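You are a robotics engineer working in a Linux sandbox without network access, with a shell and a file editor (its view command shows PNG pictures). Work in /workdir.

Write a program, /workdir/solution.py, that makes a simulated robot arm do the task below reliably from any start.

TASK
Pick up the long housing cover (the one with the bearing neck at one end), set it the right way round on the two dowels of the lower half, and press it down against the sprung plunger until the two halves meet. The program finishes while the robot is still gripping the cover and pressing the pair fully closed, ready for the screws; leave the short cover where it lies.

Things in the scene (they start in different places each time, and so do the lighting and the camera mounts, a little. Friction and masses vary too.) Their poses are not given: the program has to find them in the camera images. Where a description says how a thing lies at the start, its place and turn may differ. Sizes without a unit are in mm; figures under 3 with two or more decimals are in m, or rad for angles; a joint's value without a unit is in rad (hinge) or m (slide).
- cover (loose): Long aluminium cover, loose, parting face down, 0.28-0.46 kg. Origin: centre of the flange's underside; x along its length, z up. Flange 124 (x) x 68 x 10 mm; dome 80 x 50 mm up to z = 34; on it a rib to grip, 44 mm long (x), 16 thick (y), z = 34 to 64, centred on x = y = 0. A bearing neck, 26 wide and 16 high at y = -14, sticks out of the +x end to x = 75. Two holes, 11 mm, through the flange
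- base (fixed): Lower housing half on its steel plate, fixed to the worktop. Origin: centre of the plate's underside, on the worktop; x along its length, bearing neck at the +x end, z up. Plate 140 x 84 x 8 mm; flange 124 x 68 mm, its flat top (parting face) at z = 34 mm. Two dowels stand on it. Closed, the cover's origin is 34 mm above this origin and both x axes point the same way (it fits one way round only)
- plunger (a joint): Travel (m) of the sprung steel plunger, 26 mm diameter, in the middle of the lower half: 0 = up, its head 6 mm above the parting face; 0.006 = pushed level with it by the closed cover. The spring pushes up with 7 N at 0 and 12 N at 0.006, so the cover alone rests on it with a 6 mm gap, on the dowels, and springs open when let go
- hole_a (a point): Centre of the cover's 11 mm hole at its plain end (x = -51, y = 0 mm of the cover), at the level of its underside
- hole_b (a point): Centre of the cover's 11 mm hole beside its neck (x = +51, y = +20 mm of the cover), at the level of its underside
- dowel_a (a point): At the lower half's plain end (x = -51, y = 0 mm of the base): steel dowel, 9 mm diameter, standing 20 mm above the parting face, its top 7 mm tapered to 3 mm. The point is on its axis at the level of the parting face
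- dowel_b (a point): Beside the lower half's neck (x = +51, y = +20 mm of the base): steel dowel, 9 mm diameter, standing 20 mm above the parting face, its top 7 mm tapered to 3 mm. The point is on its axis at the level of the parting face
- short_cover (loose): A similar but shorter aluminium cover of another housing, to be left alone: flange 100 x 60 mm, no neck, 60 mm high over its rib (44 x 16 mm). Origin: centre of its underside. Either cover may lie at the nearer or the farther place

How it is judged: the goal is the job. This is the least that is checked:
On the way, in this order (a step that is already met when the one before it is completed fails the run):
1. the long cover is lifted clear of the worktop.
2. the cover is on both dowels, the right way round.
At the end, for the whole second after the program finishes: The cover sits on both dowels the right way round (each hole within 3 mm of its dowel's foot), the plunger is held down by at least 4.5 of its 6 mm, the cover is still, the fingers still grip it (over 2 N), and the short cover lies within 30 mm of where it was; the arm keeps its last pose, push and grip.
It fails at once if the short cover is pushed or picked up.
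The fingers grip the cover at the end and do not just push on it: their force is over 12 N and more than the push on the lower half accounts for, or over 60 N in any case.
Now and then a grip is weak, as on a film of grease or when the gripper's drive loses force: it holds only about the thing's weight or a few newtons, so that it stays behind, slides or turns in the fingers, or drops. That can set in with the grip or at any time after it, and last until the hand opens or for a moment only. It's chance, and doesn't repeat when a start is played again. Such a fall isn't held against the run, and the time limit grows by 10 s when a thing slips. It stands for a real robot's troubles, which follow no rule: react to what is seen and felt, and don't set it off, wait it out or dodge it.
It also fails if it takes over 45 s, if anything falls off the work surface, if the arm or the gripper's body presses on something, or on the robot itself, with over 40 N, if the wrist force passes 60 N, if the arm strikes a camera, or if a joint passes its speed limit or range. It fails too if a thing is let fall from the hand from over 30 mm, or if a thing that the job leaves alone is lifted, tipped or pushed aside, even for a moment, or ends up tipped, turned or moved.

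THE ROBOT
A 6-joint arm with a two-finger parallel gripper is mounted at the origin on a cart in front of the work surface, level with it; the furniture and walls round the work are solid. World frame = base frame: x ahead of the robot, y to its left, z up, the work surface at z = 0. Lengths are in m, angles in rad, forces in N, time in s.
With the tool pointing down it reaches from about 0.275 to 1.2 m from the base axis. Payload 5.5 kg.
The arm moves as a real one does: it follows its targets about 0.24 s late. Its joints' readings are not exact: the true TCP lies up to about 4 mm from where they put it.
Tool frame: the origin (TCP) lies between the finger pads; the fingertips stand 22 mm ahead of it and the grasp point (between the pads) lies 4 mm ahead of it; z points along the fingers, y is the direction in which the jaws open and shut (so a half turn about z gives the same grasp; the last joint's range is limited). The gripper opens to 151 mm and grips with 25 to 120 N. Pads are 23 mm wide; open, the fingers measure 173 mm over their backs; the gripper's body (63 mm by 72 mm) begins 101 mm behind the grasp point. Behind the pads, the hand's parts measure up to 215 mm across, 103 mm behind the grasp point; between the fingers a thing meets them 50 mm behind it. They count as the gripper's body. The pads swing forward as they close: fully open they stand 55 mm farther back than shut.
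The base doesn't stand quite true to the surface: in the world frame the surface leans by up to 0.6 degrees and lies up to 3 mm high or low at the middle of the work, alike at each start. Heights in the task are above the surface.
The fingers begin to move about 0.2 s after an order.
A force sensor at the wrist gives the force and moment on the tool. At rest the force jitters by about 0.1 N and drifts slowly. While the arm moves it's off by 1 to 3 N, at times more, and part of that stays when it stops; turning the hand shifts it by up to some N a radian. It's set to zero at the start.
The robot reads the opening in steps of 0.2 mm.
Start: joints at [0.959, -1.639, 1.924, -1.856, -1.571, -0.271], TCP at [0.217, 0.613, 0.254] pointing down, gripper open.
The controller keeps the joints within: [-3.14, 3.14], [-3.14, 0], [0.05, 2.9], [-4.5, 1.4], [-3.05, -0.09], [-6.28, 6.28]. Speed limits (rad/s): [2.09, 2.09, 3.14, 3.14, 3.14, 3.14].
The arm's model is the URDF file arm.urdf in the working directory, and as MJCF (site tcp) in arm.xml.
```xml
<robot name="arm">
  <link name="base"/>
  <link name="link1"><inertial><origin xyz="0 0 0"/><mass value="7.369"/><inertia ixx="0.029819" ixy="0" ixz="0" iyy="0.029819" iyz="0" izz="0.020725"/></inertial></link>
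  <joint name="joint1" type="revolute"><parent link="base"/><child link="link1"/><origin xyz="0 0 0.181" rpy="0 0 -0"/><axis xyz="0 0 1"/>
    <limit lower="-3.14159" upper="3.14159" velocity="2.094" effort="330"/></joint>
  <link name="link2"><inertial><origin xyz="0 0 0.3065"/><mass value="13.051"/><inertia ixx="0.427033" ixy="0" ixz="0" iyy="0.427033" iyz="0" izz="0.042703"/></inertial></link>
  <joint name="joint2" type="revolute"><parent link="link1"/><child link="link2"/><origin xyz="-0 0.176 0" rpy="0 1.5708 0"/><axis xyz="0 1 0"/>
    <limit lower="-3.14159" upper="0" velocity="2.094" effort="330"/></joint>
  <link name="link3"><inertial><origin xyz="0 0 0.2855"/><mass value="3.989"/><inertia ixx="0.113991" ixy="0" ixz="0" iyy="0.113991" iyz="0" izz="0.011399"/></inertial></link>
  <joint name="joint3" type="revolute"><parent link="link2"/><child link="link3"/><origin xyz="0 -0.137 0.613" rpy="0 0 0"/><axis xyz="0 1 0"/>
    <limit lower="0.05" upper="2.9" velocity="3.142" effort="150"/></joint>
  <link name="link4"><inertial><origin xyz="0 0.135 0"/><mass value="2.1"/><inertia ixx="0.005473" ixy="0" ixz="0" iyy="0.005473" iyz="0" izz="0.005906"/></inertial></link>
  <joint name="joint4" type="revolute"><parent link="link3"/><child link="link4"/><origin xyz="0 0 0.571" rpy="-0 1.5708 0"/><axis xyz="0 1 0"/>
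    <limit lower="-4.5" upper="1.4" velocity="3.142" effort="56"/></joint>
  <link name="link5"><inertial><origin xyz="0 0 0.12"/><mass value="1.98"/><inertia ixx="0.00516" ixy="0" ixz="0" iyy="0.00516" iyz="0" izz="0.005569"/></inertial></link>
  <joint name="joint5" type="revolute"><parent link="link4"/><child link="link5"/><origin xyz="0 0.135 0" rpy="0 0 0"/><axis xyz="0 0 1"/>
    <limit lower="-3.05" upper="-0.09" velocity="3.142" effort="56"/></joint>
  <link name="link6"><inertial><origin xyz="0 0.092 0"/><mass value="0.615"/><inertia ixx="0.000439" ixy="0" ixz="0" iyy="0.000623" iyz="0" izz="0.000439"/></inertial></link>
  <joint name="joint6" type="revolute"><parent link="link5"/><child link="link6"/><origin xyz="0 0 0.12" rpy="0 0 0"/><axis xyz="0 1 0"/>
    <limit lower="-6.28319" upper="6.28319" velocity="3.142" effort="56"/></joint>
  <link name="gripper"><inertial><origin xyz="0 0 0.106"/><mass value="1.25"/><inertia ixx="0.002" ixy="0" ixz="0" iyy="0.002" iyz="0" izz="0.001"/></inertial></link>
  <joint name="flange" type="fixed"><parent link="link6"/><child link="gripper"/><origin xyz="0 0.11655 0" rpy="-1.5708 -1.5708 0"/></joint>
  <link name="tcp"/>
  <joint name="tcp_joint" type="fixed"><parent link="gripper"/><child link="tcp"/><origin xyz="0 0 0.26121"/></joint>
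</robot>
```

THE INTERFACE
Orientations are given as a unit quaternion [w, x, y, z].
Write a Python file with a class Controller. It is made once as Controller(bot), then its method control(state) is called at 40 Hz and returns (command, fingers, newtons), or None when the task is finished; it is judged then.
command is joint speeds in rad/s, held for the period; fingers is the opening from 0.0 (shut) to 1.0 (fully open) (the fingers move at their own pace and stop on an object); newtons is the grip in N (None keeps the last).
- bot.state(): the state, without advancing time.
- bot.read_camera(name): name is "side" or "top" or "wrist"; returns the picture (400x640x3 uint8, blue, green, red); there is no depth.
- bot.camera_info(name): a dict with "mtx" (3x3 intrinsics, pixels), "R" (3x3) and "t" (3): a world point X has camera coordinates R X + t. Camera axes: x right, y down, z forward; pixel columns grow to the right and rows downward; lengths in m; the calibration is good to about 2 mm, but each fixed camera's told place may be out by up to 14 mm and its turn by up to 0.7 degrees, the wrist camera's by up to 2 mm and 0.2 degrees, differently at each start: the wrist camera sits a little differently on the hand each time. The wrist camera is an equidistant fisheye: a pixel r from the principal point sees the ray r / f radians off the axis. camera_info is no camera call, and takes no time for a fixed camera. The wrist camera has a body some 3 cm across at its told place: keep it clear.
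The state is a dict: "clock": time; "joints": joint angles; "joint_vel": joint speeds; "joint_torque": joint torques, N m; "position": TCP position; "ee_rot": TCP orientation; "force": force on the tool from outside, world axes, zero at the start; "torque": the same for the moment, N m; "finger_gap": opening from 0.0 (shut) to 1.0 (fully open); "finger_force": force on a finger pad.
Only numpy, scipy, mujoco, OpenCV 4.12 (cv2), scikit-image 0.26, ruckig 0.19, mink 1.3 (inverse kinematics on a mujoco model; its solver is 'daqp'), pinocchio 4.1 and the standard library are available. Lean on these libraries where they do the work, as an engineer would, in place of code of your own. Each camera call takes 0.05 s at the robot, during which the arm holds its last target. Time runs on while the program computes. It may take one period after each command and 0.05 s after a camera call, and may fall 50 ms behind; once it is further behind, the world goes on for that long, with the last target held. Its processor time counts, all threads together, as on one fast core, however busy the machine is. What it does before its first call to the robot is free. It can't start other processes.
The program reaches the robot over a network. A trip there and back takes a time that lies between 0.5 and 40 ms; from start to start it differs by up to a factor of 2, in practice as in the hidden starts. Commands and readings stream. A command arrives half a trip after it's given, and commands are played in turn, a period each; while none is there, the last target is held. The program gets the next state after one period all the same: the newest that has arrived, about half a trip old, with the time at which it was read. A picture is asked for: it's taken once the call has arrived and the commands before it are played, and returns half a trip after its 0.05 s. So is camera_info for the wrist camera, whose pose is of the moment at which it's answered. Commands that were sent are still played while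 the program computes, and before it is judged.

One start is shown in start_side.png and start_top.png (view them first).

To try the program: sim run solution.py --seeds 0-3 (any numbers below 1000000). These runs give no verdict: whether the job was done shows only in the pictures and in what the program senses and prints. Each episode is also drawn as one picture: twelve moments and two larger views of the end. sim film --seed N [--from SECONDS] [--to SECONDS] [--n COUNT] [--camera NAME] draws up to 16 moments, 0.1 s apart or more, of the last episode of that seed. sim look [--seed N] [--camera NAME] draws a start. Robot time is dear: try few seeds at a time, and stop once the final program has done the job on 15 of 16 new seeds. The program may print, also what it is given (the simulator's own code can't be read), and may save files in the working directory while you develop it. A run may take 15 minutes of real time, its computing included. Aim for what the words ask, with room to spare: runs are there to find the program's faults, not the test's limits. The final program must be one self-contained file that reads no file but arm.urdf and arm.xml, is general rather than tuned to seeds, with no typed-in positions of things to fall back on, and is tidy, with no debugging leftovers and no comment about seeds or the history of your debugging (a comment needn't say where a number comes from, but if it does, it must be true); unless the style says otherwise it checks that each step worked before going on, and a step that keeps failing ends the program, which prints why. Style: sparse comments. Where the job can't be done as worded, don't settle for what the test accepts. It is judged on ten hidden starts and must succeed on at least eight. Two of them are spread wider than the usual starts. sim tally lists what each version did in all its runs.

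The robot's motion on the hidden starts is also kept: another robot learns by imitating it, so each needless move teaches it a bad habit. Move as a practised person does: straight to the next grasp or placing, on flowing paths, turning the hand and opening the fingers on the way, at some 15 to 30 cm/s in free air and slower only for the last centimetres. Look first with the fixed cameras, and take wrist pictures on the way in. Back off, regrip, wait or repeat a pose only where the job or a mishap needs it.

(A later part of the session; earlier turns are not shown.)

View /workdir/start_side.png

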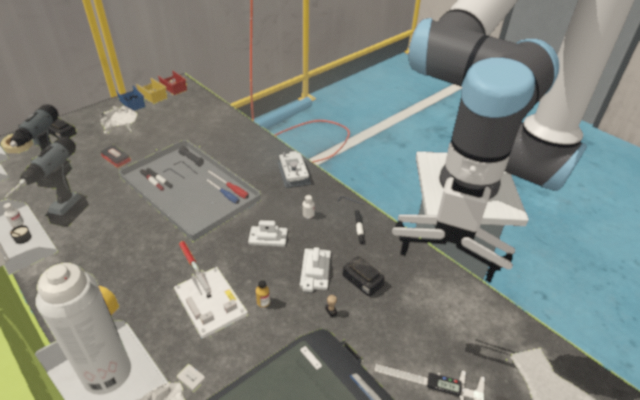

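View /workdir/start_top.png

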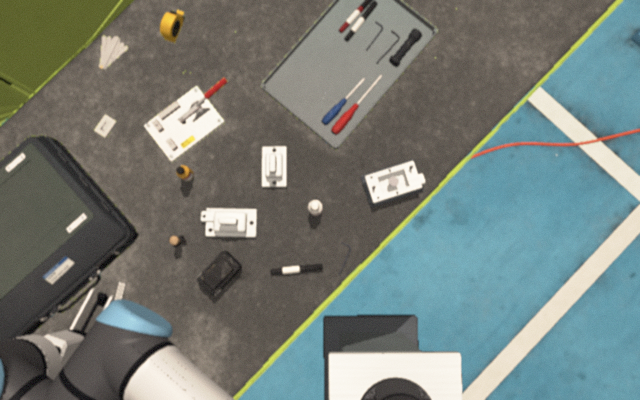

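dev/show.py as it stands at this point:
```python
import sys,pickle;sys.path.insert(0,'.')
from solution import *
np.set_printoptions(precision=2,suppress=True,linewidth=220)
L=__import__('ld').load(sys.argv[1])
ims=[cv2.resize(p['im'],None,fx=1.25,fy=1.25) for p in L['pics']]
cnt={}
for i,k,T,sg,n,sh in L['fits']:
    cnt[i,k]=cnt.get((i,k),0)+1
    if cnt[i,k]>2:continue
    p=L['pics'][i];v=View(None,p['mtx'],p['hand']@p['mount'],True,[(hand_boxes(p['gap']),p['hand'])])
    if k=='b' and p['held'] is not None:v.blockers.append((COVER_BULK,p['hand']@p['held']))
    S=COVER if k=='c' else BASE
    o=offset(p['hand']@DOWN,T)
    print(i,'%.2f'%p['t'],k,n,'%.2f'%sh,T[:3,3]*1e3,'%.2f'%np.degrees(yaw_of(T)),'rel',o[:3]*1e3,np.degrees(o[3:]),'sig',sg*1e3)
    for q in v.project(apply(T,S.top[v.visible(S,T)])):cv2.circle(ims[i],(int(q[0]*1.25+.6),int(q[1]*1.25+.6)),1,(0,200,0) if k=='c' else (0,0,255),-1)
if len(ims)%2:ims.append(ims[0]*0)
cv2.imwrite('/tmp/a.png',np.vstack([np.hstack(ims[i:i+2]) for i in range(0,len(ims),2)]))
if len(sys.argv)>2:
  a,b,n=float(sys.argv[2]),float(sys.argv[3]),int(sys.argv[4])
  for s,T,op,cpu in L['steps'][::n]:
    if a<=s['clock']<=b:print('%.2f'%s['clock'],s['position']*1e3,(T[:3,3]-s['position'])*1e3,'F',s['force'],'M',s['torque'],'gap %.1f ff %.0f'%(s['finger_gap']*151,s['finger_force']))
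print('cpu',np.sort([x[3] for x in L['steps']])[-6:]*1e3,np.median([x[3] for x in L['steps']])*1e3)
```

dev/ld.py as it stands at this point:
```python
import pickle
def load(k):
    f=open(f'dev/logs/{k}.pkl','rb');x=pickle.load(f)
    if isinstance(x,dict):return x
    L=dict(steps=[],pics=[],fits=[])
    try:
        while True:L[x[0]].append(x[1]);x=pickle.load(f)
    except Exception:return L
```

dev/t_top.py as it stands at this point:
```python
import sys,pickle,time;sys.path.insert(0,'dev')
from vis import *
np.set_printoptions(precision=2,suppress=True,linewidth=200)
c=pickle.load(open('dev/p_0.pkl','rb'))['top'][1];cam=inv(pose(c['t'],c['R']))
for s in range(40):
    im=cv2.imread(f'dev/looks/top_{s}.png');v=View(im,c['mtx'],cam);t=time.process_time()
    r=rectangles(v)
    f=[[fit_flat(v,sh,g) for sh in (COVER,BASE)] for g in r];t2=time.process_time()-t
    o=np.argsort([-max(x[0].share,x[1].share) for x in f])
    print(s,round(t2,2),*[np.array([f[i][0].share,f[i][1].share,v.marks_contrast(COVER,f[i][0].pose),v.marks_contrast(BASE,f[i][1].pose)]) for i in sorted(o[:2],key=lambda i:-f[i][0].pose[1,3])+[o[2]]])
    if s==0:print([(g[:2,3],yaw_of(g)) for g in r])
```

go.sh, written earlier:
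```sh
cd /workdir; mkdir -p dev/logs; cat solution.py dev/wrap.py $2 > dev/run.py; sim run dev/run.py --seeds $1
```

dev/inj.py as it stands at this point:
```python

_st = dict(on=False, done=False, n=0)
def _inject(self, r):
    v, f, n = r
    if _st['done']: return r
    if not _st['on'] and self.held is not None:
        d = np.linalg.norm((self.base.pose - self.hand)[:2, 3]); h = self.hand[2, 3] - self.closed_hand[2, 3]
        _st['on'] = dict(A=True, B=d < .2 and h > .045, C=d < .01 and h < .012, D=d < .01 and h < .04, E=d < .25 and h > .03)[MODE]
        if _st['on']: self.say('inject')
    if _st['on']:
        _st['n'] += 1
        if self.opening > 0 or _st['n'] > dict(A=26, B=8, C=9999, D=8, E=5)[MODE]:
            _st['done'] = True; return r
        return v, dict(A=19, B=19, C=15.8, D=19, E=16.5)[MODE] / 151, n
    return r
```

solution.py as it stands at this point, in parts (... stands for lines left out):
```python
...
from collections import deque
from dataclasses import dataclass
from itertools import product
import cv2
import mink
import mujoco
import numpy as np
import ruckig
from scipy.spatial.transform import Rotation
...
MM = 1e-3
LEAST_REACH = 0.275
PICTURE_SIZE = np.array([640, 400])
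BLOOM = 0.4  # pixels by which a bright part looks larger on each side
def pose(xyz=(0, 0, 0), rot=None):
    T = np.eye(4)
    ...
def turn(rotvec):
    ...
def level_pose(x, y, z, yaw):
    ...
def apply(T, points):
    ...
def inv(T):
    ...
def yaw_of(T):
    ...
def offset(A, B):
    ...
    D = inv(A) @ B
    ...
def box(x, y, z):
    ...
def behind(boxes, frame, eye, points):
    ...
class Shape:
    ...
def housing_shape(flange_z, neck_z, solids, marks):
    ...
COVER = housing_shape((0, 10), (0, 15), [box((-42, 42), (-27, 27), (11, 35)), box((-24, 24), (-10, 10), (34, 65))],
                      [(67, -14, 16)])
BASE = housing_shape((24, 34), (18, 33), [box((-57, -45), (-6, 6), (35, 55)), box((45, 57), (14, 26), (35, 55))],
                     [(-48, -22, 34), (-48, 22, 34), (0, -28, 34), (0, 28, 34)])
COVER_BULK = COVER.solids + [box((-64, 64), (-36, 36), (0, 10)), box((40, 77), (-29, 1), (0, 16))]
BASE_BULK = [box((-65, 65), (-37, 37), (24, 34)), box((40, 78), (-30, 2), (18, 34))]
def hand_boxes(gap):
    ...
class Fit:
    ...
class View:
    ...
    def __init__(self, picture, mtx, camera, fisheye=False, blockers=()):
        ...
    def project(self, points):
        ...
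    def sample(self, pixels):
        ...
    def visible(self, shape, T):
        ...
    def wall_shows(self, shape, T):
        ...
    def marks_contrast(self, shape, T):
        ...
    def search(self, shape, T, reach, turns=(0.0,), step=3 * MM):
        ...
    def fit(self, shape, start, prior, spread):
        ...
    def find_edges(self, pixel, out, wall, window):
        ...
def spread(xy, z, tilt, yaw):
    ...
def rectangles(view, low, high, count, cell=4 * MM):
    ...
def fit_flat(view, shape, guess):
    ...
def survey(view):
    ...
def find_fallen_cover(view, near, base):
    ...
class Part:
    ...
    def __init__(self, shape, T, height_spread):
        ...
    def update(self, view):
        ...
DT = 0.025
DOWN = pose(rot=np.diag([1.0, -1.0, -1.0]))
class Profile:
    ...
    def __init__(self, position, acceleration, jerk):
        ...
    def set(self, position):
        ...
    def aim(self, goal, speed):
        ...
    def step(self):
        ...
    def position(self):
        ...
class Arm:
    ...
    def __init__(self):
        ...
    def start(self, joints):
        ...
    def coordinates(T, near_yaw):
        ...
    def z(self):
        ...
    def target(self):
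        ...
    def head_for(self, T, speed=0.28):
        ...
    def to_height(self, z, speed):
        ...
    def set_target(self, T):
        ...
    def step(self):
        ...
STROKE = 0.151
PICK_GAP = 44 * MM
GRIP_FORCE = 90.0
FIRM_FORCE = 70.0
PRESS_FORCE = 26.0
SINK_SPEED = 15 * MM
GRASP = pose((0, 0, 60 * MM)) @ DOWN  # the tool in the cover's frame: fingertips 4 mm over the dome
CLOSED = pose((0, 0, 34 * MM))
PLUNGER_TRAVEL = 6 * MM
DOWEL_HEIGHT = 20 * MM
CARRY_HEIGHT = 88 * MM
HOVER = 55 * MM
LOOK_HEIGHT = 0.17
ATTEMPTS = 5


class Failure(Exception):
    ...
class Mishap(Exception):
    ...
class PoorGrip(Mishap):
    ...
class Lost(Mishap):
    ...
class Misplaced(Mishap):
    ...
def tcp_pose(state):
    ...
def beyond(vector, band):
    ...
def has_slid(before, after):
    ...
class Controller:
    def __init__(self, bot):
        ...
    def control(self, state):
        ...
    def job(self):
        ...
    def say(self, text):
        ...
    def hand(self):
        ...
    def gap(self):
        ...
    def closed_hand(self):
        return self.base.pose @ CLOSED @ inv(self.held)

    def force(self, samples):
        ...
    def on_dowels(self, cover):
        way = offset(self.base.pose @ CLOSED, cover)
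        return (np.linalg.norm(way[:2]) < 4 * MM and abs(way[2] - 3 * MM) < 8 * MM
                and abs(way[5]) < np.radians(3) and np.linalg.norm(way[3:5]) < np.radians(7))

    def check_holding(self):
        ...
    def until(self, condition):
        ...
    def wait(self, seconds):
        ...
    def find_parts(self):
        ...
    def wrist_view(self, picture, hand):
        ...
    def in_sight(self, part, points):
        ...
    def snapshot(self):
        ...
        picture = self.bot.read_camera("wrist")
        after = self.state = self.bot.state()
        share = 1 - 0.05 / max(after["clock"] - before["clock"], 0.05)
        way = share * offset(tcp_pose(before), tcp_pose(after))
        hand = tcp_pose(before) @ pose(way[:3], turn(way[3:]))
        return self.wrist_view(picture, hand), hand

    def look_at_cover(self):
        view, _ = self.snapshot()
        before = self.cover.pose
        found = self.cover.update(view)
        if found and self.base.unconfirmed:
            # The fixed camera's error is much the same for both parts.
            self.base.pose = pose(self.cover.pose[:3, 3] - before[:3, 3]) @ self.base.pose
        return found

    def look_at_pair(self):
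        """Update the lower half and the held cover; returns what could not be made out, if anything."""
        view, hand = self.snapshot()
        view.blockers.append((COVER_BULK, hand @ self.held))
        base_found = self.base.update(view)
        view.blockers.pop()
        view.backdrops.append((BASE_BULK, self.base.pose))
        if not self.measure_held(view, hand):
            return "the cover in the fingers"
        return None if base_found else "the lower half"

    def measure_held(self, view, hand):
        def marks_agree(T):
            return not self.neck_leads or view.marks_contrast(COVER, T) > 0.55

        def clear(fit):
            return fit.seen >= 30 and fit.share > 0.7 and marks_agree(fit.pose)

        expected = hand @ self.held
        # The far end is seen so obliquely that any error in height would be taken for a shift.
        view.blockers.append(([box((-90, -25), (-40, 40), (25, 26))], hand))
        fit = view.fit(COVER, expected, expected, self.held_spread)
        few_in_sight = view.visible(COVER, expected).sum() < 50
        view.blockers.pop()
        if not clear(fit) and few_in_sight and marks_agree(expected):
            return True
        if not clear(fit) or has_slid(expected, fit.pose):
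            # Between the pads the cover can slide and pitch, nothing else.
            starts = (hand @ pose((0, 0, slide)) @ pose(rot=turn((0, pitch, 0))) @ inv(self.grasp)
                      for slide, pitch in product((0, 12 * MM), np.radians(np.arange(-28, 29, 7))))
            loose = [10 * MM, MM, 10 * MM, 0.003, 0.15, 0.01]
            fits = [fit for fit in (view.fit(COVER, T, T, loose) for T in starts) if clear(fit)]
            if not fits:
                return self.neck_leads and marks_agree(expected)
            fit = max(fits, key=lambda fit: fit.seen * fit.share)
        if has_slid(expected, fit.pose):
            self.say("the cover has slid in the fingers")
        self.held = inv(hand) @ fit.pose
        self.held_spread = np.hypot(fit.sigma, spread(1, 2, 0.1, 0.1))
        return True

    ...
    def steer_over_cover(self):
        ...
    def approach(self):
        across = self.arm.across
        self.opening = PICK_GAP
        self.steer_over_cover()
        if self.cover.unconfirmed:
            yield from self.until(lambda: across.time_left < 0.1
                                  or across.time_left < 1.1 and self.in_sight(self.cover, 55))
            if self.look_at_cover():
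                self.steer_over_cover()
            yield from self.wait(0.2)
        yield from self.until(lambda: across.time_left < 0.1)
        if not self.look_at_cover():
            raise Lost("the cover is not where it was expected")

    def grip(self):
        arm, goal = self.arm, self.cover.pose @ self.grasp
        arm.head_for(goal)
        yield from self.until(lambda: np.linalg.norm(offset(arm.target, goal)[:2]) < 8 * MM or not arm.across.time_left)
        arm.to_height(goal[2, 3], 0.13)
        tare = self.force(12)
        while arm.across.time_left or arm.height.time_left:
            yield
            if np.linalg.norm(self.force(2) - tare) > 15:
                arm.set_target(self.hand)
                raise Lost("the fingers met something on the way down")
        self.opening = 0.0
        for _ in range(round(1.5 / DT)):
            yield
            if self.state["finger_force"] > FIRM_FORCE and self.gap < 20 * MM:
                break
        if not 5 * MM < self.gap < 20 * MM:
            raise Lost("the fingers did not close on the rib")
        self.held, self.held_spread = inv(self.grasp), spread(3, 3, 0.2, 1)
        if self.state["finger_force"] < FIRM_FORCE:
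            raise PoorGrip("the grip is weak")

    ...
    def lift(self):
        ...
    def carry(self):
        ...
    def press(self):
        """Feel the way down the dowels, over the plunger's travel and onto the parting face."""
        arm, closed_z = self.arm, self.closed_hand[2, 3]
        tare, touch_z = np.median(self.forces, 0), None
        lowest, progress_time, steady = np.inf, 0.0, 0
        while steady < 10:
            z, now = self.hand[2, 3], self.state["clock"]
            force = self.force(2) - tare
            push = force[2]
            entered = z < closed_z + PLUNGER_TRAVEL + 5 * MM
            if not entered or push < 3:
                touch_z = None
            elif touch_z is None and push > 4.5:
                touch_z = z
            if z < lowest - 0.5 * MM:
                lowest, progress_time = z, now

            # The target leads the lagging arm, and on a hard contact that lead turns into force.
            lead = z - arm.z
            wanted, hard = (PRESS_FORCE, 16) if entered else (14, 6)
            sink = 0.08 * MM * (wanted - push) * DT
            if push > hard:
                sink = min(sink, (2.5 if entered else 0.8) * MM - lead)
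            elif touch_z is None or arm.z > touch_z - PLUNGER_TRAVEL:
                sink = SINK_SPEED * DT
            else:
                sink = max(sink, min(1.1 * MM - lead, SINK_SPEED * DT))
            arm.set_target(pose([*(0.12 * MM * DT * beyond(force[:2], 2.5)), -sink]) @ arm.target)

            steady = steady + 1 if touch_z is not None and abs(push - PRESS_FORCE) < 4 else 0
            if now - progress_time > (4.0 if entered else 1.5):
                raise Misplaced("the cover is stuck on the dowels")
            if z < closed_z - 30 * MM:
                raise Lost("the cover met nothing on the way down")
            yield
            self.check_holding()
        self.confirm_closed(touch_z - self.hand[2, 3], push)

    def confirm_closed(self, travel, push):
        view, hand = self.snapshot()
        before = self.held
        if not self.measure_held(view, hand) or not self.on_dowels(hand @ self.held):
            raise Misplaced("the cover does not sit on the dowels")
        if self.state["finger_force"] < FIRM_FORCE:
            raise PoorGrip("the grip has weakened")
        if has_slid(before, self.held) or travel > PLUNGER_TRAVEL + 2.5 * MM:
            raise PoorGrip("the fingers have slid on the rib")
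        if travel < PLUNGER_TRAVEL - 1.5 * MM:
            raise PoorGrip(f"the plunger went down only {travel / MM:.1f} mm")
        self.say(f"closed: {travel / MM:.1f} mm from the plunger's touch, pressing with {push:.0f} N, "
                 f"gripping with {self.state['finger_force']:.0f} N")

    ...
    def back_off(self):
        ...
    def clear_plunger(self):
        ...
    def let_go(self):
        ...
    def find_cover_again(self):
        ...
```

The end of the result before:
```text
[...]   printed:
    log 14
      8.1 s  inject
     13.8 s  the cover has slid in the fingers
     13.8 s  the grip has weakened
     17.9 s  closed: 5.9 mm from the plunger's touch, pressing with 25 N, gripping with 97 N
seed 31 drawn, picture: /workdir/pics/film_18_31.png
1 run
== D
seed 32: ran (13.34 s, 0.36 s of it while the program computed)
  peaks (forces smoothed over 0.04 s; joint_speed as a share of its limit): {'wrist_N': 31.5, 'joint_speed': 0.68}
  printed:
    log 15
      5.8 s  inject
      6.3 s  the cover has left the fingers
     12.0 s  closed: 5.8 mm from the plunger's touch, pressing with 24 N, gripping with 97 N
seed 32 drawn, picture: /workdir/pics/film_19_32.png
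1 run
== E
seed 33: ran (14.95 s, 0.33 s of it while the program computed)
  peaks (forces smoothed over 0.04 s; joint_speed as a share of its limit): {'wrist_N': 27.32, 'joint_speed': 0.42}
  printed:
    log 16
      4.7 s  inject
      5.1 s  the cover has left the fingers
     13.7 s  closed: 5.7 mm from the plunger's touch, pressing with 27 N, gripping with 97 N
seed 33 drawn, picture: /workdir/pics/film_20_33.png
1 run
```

```bash
cd /workdir; sim tally | tail -12; python dev/show.py 14 7.8 18 5 | tail -85; python dev/show.py 13 | tail -3
```

View /workdir/pics/film_17_30.png

View /workdir/pics/film_19_32.png

```text
version 1, dev/probe.py: 1 runs, on seeds 0; peak wrist force 0 N, highest fall 0 mm, largest shift of a thing to be left alone 0 mm
version 2, dev/probe2.py: 1 runs, on seeds 0; peak wrist force 1 N, highest fall 0 mm, largest shift of a thing to be left alone 0 mm
version 3, dev/run.py: 1 runs, on seeds 0; peak wrist force 25 N, highest fall 0 mm, largest shift of a thing to be left alone 0 mm
version 4, dev/run.py: 4 runs, on seeds 20-23; peak wrist force 38 N, highest fall 0 mm, largest shift of a thing to be left alone 0 mm
version 5, dev/run.py: 6 runs, on seeds 23-28; peak wrist force 61 N, highest fall 2 mm, largest shift of a thing to be left alone 0 mm
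version 6, dev/run.py: 2 runs, on seeds 24,26; peak wrist force 32 N, highest fall 0 mm, largest shift of a thing to be left alone 0 mm
version 7, dev/run.py: 1 runs, on seeds 29; peak wrist force 30 N, highest fall 0 mm, largest shift of a thing to be left alone 0 mm
version 8, dev/run.py: 1 runs, on seeds 30; peak wrist force 23 N, highest fall 49 mm, largest shift of a thing to be left alone 0 mm
version 9, dev/run.py: 1 runs, on seeds 31; peak wrist force 22 N, highest fall 0 mm, largest shift of a thing to be left alone 0 mm
version 10, dev/run.py: 1 runs, on seeds 32; peak wrist force 32 N, highest fall 6 mm, largest shift of a thing to be left alone 0 mm
version 11, dev/run.py: 1 runs, on seeds 33; peak wrist force 27 N, highest fall 57 mm, largest shift of a thing to be left alone 0 mm
The program as it stands hasn't run.
4 13.79 c 60 0.91 [582.71  80.31  36.94] -90.70 rel [  0.67  -1.14 -52.12] [-0.03 -0.08  0.06] sig [0.21 0.09 0.44 4.27 4.16 2.32]
4 13.79 c 27 0.56 [583.19 109.4   39.01] -90.88 rel [-28.43  -1.04 -50.04] [-0.03  2.38 -0.13] sig [ 5.71  0.26  2.12  3.   48.87  5.91]
5 14.54 c 65 0.94 [582.55  80.15  42.32] -90.63 rel [  0.98  -0.35 -52.84] [-0.52 -0.81  0.13] sig [ 0.24  0.18  0.37 14.94  6.46  3.93]
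5 14.54 c 65 0.94 [582.55  80.15  42.32] -90.63 rel [  0.98  -0.35 -52.84] [-0.52 -0.81  0.13] sig [ 0.24  0.18  0.37 14.94  6.46  3.93]
6 17.90 c 63 0.93 [582.81  80.12  37.08] -90.72 rel [ -0.09  -0.56 -60.06] [-0.    0.01 -0.1 ] sig [0.22 0.1  0.46 3.49 3.45 2.99]
7.87 [583.22  81.1  113.53] [ 0.32 -0.06 -3.53] F [-0.27 -0.61 -3.85] M [-0.02 -0.01  0.  ] gap 10.5 ff 93
7.99 [583.22  81.1  111.64] [ 0.32 -0.06 -3.51] F [-0.07 -0.2  -3.11] M [-0.03 -0.04 -0.01] gap 10.5 ff 93
8.12 [583.22  81.09 109.76] [ 0.32 -0.05 -3.51] F [-0.5  -0.18 -3.7 ] M [-0.01 -0.03  0.  ] gap 10.5 ff 93
8.24 [583.22  81.1  107.88] [ 0.32 -0.05 -3.51] F [-0.32 -0.18 -3.68] M [-0.02 -0.02  0.01] gap 10.5 ff 93
8.37 [583.21  81.1  106.  ] [ 0.33 -0.06 -3.5 ] F [-0.79 -0.44 -3.56] M [-0.01 -0.    0.02] gap 15.6 ff 12
8.49 [583.22  81.09 104.13] [ 0.32 -0.05 -3.51] F [-0.98 -0.44 -3.3 ] M [-0.   -0.02  0.02] gap 15.8 ff 4
8.62 [583.22  81.1  102.26] [ 0.32 -0.05 -3.51] F [-0.77 -0.71 -3.61] M [-0.01 -0.03  0.02] gap 15.8 ff 4
8.74 [583.65  81.04 100.83] [-0.12 -0.   -3.96] F [-1.85 -0.41  3.59] M [ 0.09  0.46 -0.  ] gap 15.8 ff 4
8.87 [583.76  81.02  99.09] [-0.22  0.02 -3.75] F [-1.87  0.06  4.96] M [0.08 0.56 0.  ] gap 15.8 ff 5
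8.99 [583.82  81.02  97.41] [-0.28  0.03 -2.23] F [-2.27 -0.02  6.7 ] M [ 0.13  0.74 -0.  ] gap 15.8 ff 5
9.12 [583.84  81.01  96.37] [-0.31  0.03 -1.34] F [-2.73 -0.35  7.31] M [ 0.14  0.9  -0.  ] gap 15.8 ff 5
9.24 [583.88  81.03  95.87] [-0.34  0.01 -1.1 ] F [-3.05  0.97  9.39] M [0.47 1.2  0.02] gap 15.8 ff 5
9.37 [583.92  81.05  95.61] [-0.4 -0.  -1.1] F [-3.28  0.56  9.64] M [0.37 1.3  0.04] gap 15.8 ff 5
9.49 [583.92  81.03  95.33] [-0.41  0.02 -1.1 ] F [-3.58  0.27 10.03] M [0.28 1.34 0.04] gap 15.8 ff 5
9.62 [583.92  81.02  95.06] [-0.42  0.04 -1.1 ] F [-3.58  0.2  10.07] M [0.22 1.36 0.03] gap 15.8 ff 5
9.74 [583.92  81.01  94.8 ] [-0.43  0.05 -1.1 ] F [-3.91  0.2   9.88] M [0.15 1.38 0.05] gap 15.8 ff 5
9.87 [583.91  81.    94.53] [-0.44  0.06 -1.1 ] F [-3.52 -0.15  9.9 ] M [0.1  1.4  0.04] gap 15.8 ff 5
9.99 [583.91  80.99  94.27] [-0.44  0.07 -1.1 ] F [-3.59 -0.15  9.93] M [0.07 1.4  0.04] gap 15.8 ff 5
10.12 [583.9   80.99  94.01] [-0.45  0.08 -1.1 ] F [-3.85 -0.1  10.06] M [0.06 1.41 0.06] gap 15.8 ff 5
10.24 [583.9   80.98  93.76] [-0.46  0.08 -1.1 ] F [-3.8  -0.03 10.1 ] M [0.04 1.39 0.04] gap 15.8 ff 6
10.37 [583.89  80.98  93.51] [-0.47  0.09 -1.1 ] F [-3.82 -0.24 10.21] M [0.02 1.4  0.04] gap 15.8 ff 6
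10.49 [583.89  80.98  93.27] [-0.48  0.09 -1.1 ] F [-3.85 -0.42 10.48] M [0.02 1.41 0.05] gap 15.8 ff 6
10.62 [583.88  80.98  93.02] [-0.49  0.09 -1.1 ] F [-3.96 -0.33 10.15] M [0.   1.41 0.05] gap 15.8 ff 6
10.74 [583.87  80.98  92.79] [-0.49  0.1  -1.1 ] F [-3.75 -0.24 10.51] M [-0.    1.41  0.04] gap 15.8 ff 6
10.87 [583.87  80.97  92.55] [-0.5  0.1 -1.1] F [-3.95 -0.38 10.7 ] M [-0.02  1.4   0.05] gap 15.8 ff 6
10.99 [583.86  80.97  92.32] [-0.51  0.1  -1.1 ] F [-4.03 -0.54 10.88] M [-0.02  1.4   0.05] gap 15.8 ff 6
11.12 [583.85  80.97  92.1 ] [-0.52  0.11 -1.1 ] F [-3.97 -0.19 10.94] M [-0.02  1.4   0.04] gap 15.8 ff 6
11.24 [583.85  80.97  91.88] [-0.53  0.11 -1.1 ] F [-3.99 -0.36 11.11] M [-0.03  1.4   0.04] gap 15.8 ff 6
11.37 [583.84  80.97  91.66] [-0.54  0.11 -1.1 ] F [-3.72 -0.44 11.35] M [-0.02  1.37  0.04] gap 15.8 ff 6
11.49 [583.84  80.97  91.45] [-0.55  0.11 -1.1 ] F [-3.47 -0.5  11.33] M [-0.01  1.38  0.05] gap 15.8 ff 6
11.62 [583.83  80.97  91.24] [-0.55  0.11 -1.1 ] F [-3.59 -0.26 11.53] M [-0.03  1.4   0.03] gap 15.8 ff 6
11.74 [583.83  80.97  91.03] [-0.56  0.11 -1.1 ] F [-3.65 -0.26 11.66] M [-0.04  1.42  0.05] gap 15.8 ff 6
11.87 [583.82  80.97  90.83] [-0.57  0.11 -1.1 ] F [-3.91 -0.41 11.91] M [0.   1.41 0.05] gap 15.8 ff 6
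11.99 [583.82  80.97  90.63] [-0.58  0.11 -1.1 ] F [-3.92 -0.37 12.2 ] M [-0.01  1.41  0.03] gap 15.8 ff 6
12.12 [583.81  80.97  90.43] [-0.58  0.11 -1.1 ] F [-3.75 -0.53 12.29] M [-0.01  1.4   0.05] gap 15.8 ff 6
12.24 [583.81  80.98  90.24] [-0.59  0.11 -1.1 ] F [-3.67 -0.37 11.87] M [-0.02  1.4   0.03] gap 15.8 ff 6
12.37 [583.8   80.97  90.05] [-0.6   0.12 -1.1 ] F [-3.65 -0.4  12.16] M [-0.01  1.39  0.05] gap 15.8 ff 6
12.49 [583.8   80.97  89.87] [-0.6   0.12 -1.1 ] F [-3.72 -0.42 12.08] M [-0.01  1.42  0.05] gap 15.8 ff 6
12.62 [583.79  80.97  89.69] [-0.61  0.12 -1.1 ] F [-3.6  -0.28 12.26] M [-0.01  1.45  0.04] gap 15.8 ff 6
12.74 [583.79  80.97  89.51] [-0.62  0.12 -1.09] F [-3.8  -0.26 12.3 ] M [-0.01  1.44  0.05] gap 15.8 ff 6
12.87 [583.78  80.98  89.35] [-0.63  0.12 -1.02] F [-3.95 -0.44 12.43] M [-0.01  1.44  0.06] gap 15.8 ff 6
12.99 [583.78  80.97  89.21] [-0.64  0.12 -0.98] F [-3.78 -0.62 12.69] M [-0.01  1.45  0.04] gap 15.8 ff 7
13.12 [583.77  80.97  89.14] [-0.66  0.12 -0.99] F [-5.5  -0.28 15.66] M [0.05 2.06 0.05] gap 15.8 ff 7
13.24 [583.77  80.97  89.1 ] [-0.7   0.13 -1.02] F [-6.23 -0.26 17.14] M [0.05 2.38 0.03] gap 15.8 ff 8
13.37 [583.78  80.97  89.09] [-0.77  0.14 -1.05] F [-6.67 -0.16 18.25] M [0.1  2.58 0.05] gap 15.8 ff 9
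13.49 [583.78  80.97  89.07] [-0.82  0.14 -1.07] F [-6.58 -0.28 18.69] M [0.09 2.59 0.05] gap 15.8 ff 9
13.62 [583.77  80.97  89.07] [-0.87  0.15 -1.1 ] F [-6.55 -0.01 19.35] M [0.11 2.6  0.05] gap 15.8 ff 9
13.74 [583.77  80.97  89.06] [-0.91  0.15 -1.1 ] F [-6.46  0.   19.4 ] M [0.11 2.47 0.05] gap 15.8 ff 10
13.97 [583.75  80.97  89.06] [-0.89  0.15  1.06] F [-5.3  -0.08 17.77] M [0.09 2.02 0.06] gap 15.8 ff 9
14.09 [583.55  80.99  89.44] [-0.69  0.12  4.43] F [-0.06 -0.36  7.  ] M [-0.08 -0.13 -0.02] gap 22.3 ff 4
14.22 [583.33  81.03  91.4 ] [-0.47  0.08  4.54] F [-0.39 -0.38  4.13] M [-0.02 -0.07  0.01] gap 42.1 ff 2
14.34 [582.97  81.1   93.61] [-0.11  0.01  2.33] F [-0.45  0.06  0.48] M [-0.02 -0.01  0.  ] gap 44.0 ff 0
14.47 [582.91  81.11  94.99] [-0.05  0.01  0.95] F [-0.6  -0.22  0.04] M [-0.03 -0.02  0.01] gap 44.0 ff 0
14.64 [582.88  81.12  95.71] [ 0.03 -0.04  1.76] F [-0.26  0.17 -0.14] M [-0.02 -0.03  0.  ] gap 44.0 ff 0
14.77 [582.8   81.13  96.33] [ 0.26 -0.13  5.29] F [-0.54 -0.14 -0.83] M [-0.03 -0.01  0.  ] gap 44.0 ff 0
14.89 [582.9   81.05  98.53] [ 0.19 -0.07  3.78] F [-0.35 -0.84 -0.21] M [-0.01 -0.03  0.  ] gap 44.0 ff 0
15.02 [583.09  81.01 100.67] [ 0.01 -0.03  1.64] F [-0.12 -0.79  0.16] M [ 0.02 -0.04  0.  ] gap 44.0 ff 0
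15.14 [583.12  81.   101.68] [-0.02 -0.02  0.63] F [ 0.   -1.01 -0.64] M [ 0.02 -0.05 -0.  ] gap 41.4 ff 0
15.27 [583.13  80.99 102.09] [-0.03 -0.01  0.23] F [-0.24 -0.83 -0.33] M [ 0.01 -0.05 -0.  ] gap 21.8 ff 0
15.39 [583.25  80.98 102.4 ] [-0.15  0.    0.26] F [-1.2  -0.47  3.41] M [0.14 0.45 0.01] gap 10.5 ff 94
15.52 [583.24  80.98 102.61] [-0.15 -0.    3.01] F [-1.1  -0.27  2.72] M [0.15 0.31 0.01] gap 10.5 ff 94
15.64 [583.04  81.   103.63] [ 0.06 -0.02  2.68] F [-0.77 -0.41 -4.11] M [ 0.06 -0.07  0.01] gap 10.5 ff 93
15.77 [582.8   81.03 104.81] [ 0.29 -0.05  1.51] F [-0.28 -0.6  -3.57] M [ 0.05 -0.06 -0.01] gap 10.5 ff 93
15.89 [582.83  81.03 105.54] [ 0.26 -0.05  0.77] F [-0.56 -1.14 -4.06] M [ 0.04 -0.06 -0.  ] gap 10.5 ff 93
16.02 [582.78  81.03 105.82] [ 0.31 -0.06  0.49] F [-0.46 -0.71 -3.91] M [ 0.06 -0.07  0.01] gap 10.5 ff 93
16.14 [582.78  81.03 105.93] [ 0.32 -0.05  0.38] F [-0.3  -1.   -4.14] M [ 0.04 -0.06  0.01] gap 10.5 ff 93
16.27 [582.78  81.03 105.97] [ 0.32 -0.05 -0.41] F [-0.44 -0.89 -4.12] M [ 0.04 -0.07  0.  ] gap 10.5 ff 93
16.39 [582.8   81.03 105.78] [ 0.29 -0.05 -2.09] F [-0.53 -0.89 -3.99] M [ 0.04 -0.07  0.01] gap 10.5 ff 93
16.52 [582.8   81.03 104.78] [ 0.29 -0.05 -2.96] F [-0.09 -0.9  -3.92] M [ 0.04 -0.07 -0.  ] gap 10.5 ff 93
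16.64 [582.8   81.03 103.26] [ 0.29 -0.05 -3.32] F [-1.01 -0.92  1.85] M [ 0.1   0.32 -0.02] gap 10.5 ff 94
16.77 [583.19  80.97 101.95] [-0.09  0.01 -3.89] F [-1.88 -0.86  4.15] M [0.08 0.65 0.  ] gap 10.5 ff 94
16.89 [583.27  80.95 100.23] [-0.17  0.02 -3.36] F [-3.04 -0.66  5.23] M [0.1  0.78 0.  ] gap 10.5 ff 95
17.02 [583.32  80.94  98.65] [-0.23  0.04 -1.94] F [-3.29 -0.42  6.26] M [ 0.08  0.9  -0.01] gap 10.5 ff 95
17.14 [583.37  80.93  97.77] [-0.28  0.05 -1.22] F [-2.91 -0.12  7.18] M [ 0.08  0.98 -0.01] gap 10.5 ff 95
17.27 [583.41  80.93  97.34] [-0.32  0.05 -1.1 ] F [-3.02 -0.27  7.56] M [ 0.08  0.99 -0.01] gap 10.5 ff 95
17.39 [583.61  80.9   97.21] [-0.53  0.08 -1.13] F [-3.89 -0.04 12.36] M [ 0.14  1.28 -0.01] gap 10.5 ff 96
17.52 [583.76  80.88  97.17] [-0.71  0.11 -1.16] F [-5.97 -0.06 16.63] M [0.19 2.14 0.01] gap 10.5 ff 96
17.64 [583.8   80.88  97.14] [-0.82  0.12 -1.18] F [-7.57 -0.04 19.58] M [0.22 2.71 0.01] gap 10.5 ff 97
17.77 [583.82  80.88  97.14] [-0.9   0.13 -1.19] F [-7.76  0.07 20.64] M [0.22 2.92 0.01] gap 10.5 ff 97
cpu [ 21.37  23.8   23.9   51.62  96.98 441.72] 0.0
5 12.18 c 38 1.00 [504.25  98.68  85.49] -75.65 rel [ -1.38   0.73 -63.12] [-0.    0.   -0.17] sig [0.32 0.09 0.63 3.9  3.88 2.97]
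6 15.20 c 63 0.93 [500.74  87.18  34.94] -87.41 rel [ -1.17   0.67 -62.94] [-0.    0.01  0.02] sig [0.21 0.09 0.46 4.27 4.18 2.25]
cpu [ 17.59  23.93  33.88  44.49 193.21 325.11] 0.0
```

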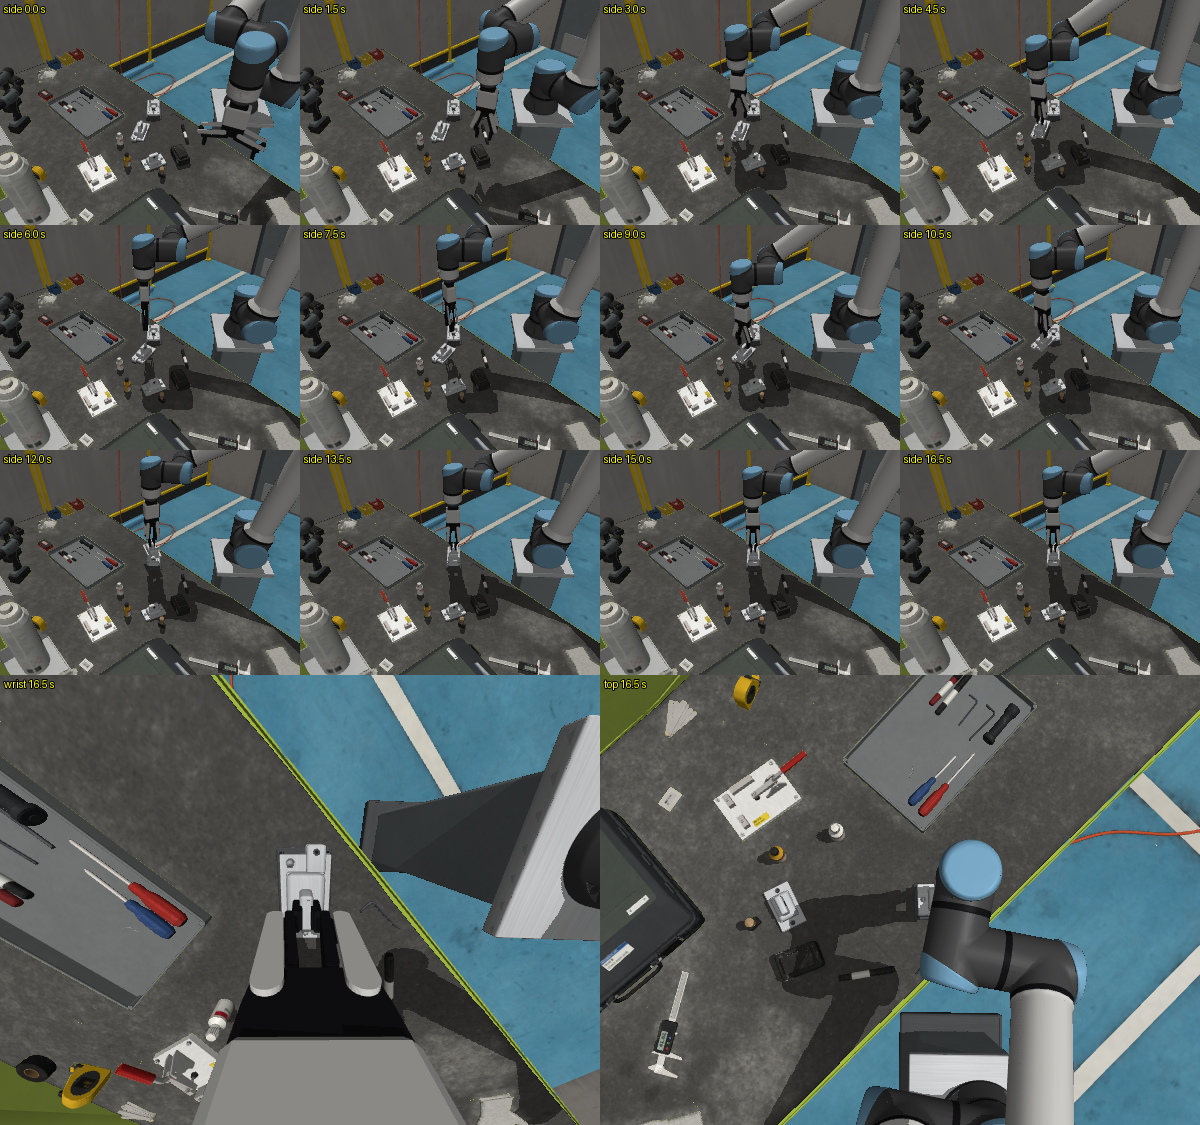

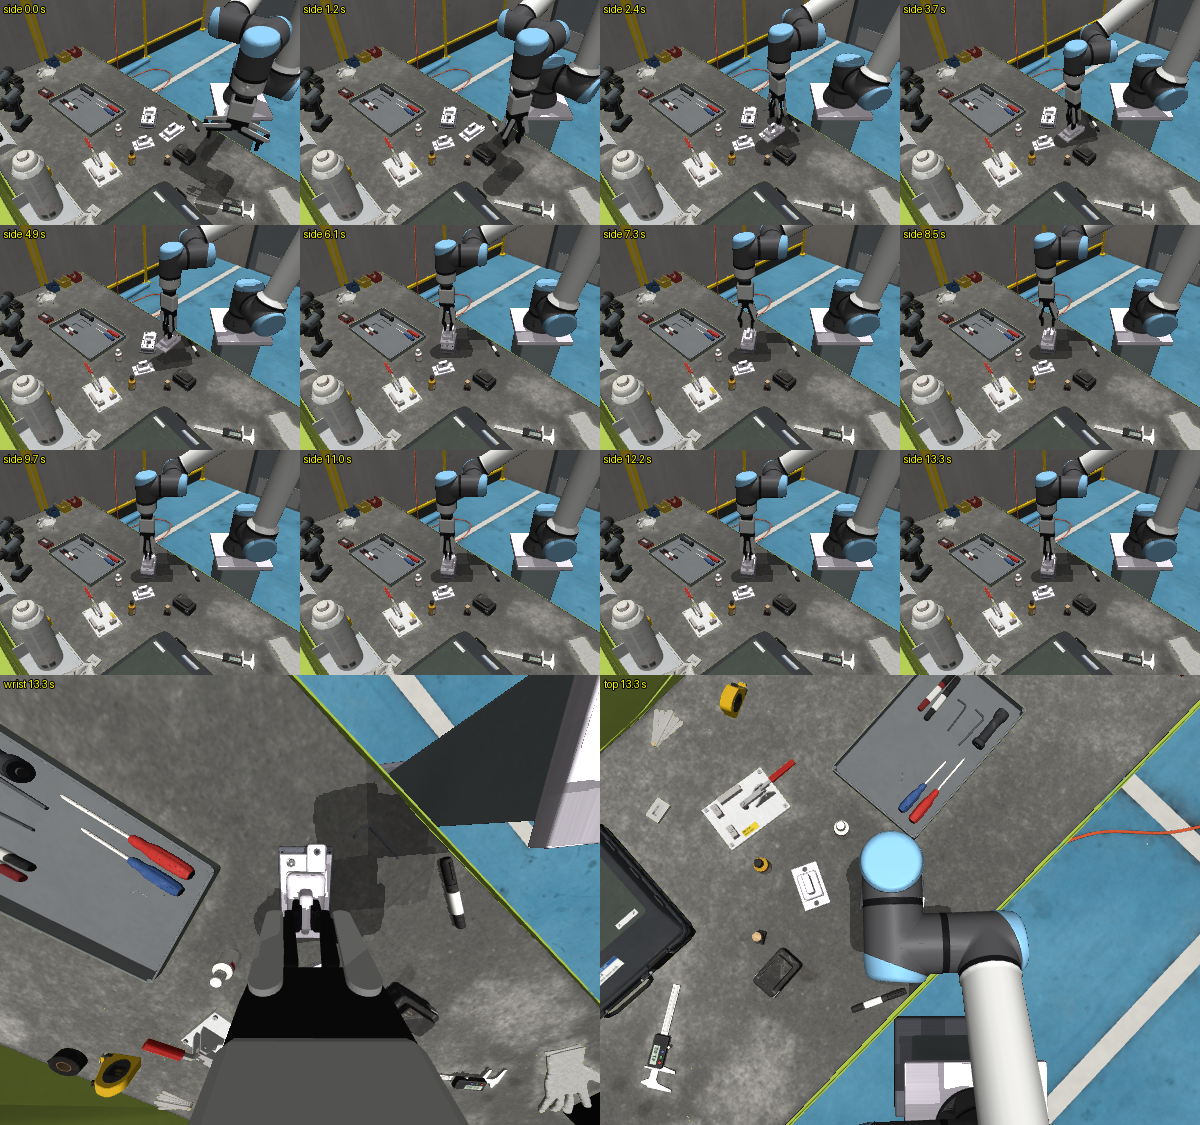

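```bash
cd /workdir; python - <<'E'
s=open('solution.py').read()
def rep(a,b):
    global s
    assert s.count(a)==1,(a,s.count(a));s=s.replace(a,b)
rep('''            if now - progress_time >''','''            if touch_z is not None and (touch_z - z > SLIDING_TRAVEL or self.state["finger_force"] < FIRM_FORCE):
                break
            if now - progress_time >''')
rep("travel > PLUNGER_TRAVEL + 2.5 * MM:","travel > SLIDING_TRAVEL:")
rep("self.confirm_closed(touch_z - self.hand[2, 3], push)","self.confirm_closed(touch_z - z, push)")
rep("DOWEL_HEIGHT = ","SLIDING_TRAVEL = PLUNGER_TRAVEL + 2.5 * MM\nDOWEL_HEIGHT = ")
rep('''        if self.state["finger_force"] < FIRM_FORCE:
            raise PoorGrip("the grip has weakened")''','''        if min(grip, self.state["finger_force"]) < FIRM_FORCE:
            raise PoorGrip("the grip has weakened")''')
rep('''        view, hand = self.snapshot()
        before = self.held
''','''        before, grip = self.held, self.state["finger_force"]
        view, hand = self.snapshot()
''')
rep('''f"gripping with {self.state['finger_force']:.0f} N")''','''f"gripping with {grip:.0f} N")''')
rep('''        def marks_agree(T):
            return not self.neck_leads or view.marks_contrast(COVER, T) > 0.55

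''','')
s=s.replace("marks_agree(fit.pose)","self.oil_hole_agrees(view, fit.pose)").replace("marks_agree(expected)","self.oil_hole_agrees(view, expected)")
rep('''    def look_at_cover(self):
''','''    def oil_hole_agrees(self, view, cover):
        return not self.neck_leads or view.marks_contrast(COVER, cover) > 0.45

    def look_at_cover(self):
''')
rep("self.base.pose\n        return found\n","self.base.pose\n        return found and self.oil_hole_agrees(view, self.cover.pose)\n")
rep('''            if self.look_at_cover():
                self.steer_over_cover()
''','''            self.look_at_cover()
            self.steer_over_cover()
''')
open('solution.py','w').write(s)
E
cat > dev/t_misc.py <<'E'
import sys;sys.path.insert(0,'.')
from solution import *
from ld import load
o=[]
for k in range(17):
  L=load(k);C={i:T for i,kk,T,*_ in L['fits'] if kk=='c'};p=L['pics'][1]
  v=View(p['im'],p['mtx'],p['hand']@p['mount'],True);o.append(v.marks_contrast(COVER,C[1]))
print(np.round(o,2))
rng=np.random.default_rng(0);a=Arm();a.start([0.959,-1.639,1.924,-1.856,-1.571,-0.271]);bad=0
for n in range(40000):
    if n%4==0:g=level_pose(*rng.uniform([.35,0],[.65,.4]),0,rng.uniform(-3,3))
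    g=g@pose(rng.normal(0,10.**rng.uniform(-8,-2),3),turn(rng.normal(0,10.**rng.uniform(-9,-2),3)*[1,1,1] if n%2 else [0,0,rng.normal(0,.01)]))
    try:
        a.head_for(g@GRASP);a.to_height(rng.uniform(.06,.2),rng.uniform(.03,.2))
        for _ in range(int(rng.uniform(0,1.1)*a.across.time_left/DT)+1):a.across.step();a.height.step()
    except Exception as e:bad+=1;print(str(e)[:200]) if bad<4 else 0
print('bad',bad)
E
python dev/t_misc.py
sed -i 's/E=5)/E=3, F=8)/; s/E=16.5)/E=16.2, F=19)/; s/E=d < .25 and h > .03)/E=d < .25 and h > .03, F=d < .11 and h > .03)/' dev/inj.py
(cat dev/inj.py; echo "MODE='E'") > dev/inj_m.py; bash dev/go.sh 35 dev/inj_m.py
(cat dev/inj.py; echo "MODE='F'") > dev/inj_m.py; bash dev/go.sh 36 dev/inj_m.py
cat > dev/inj_m.py <<'E'

_fp=_C.find_parts
def _g(self):
    _fp(self); self.neck_leads=False; self.grasp=level_pose(0,0,0,np.pi)@GRASP
_C.find_parts=_g
E
bash dev/go.sh 12 dev/inj_m.py
```

```bash
cd /workdir; for s in $(seq 40 99); do f=$(sim look --seed $s --camera top | cut -d' ' -f2); mv $f dev/looks/top_$s.png; done; cat > dev/t_top.py <<'E'
import sys,pickle;sys.path.insert(0,'.')
from solution import *
c=pickle.load(open('dev/p_0.pkl','rb'))['top'][1];cam=inv(pose(c['t'],c['R']));tiles=[];A=[]
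for s in range(100):
    im=cv2.imread(f'dev/looks/top_{s}.png');v=View(im,c['mtx'],cam);r=survey(v)
    if not r:print('none',s);continue
    A.append([*r[0][:2,3],*r[1][:2,3],np.degrees(yaw_of(r[1])),r[1][:3,0]@(r[1]-r[0])[:3,3]])
    if s>=40:
      for T,z in zip(r,(10,34)):
        u,w=np.meshgrid(np.arange(-80,85),np.arange(50,-50,-1));P=np.stack([u,w,0*u+z],-1)*MM
        tiles.append(cv2.remap(im,v.project(apply(T,P)).astype(np.float32),None,cv2.INTER_CUBIC))
print(np.min(A,0).round(3),np.max(A,0).round(3))
cv2.imwrite('/tmp/c.png',np.vstack([np.hstack(tiles[i:i+10]) for i in range(0,len(tiles)-9,10)]))
E
python dev/t_top.py
```

View /tmp/c.png

```text
[1.09 0.95 1.11 1.2  1.45 1.26 1.43 1.17 1.23 1.25 1.04 1.17 1.23 1.21
 1.04 1.19 1.24]
bad 0
seed 35: ran (10.37 s, 0.28 s of it while the program computed)
  peaks (forces smoothed over 0.04 s; joint_speed as a share of its limit): {'wrist_N': 28.15, 'joint_speed': 0.64}
  printed:
    log 17
      5.0 s  inject
      9.1 s  closed: 5.7 mm from the plunger's touch, pressing with 28 N, gripping with 99 N
seed 35 drawn, picture: /workdir/pics/film_21_35.png
1 run
seed 36: ran (18.42 s, 0.46 s of it while the program computed)
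  peaks (forces smoothed over 0.04 s; joint_speed as a share of its limit): {'wrist_N': 22.61, 'joint_speed': 0.48}
  printed:
    log 18
      5.6 s  inject
      6.1 s  the cover has left the fingers
     17.1 s  closed: 5.8 mm from the plunger's touch, pressing with 25 N, gripping with 96 N
seed 36 drawn, picture: /workdir/pics/film_22_36.png
1 run
seed 12: ran (10.18 s, 0.33 s of it while the program computed)
  peaks (forces smoothed over 0.04 s; joint_speed as a share of its limit): {'wrist_N': 28.43, 'joint_speed': 0.24}
  printed:
    log 19
      8.9 s  closed: 5.9 mm from the plunger's touch, pressing with 25 N, gripping with 98 N
seed 12 drawn, picture: /workdir/pics/film_23_12.png
1 run
```

```text
[ 3.50000e-01  1.64000e-01  4.28000e-01 -5.10000e-02 -1.07288e+02
  5.70000e-02] [  0.655   0.419   0.693   0.226 -73.316   0.399]
```

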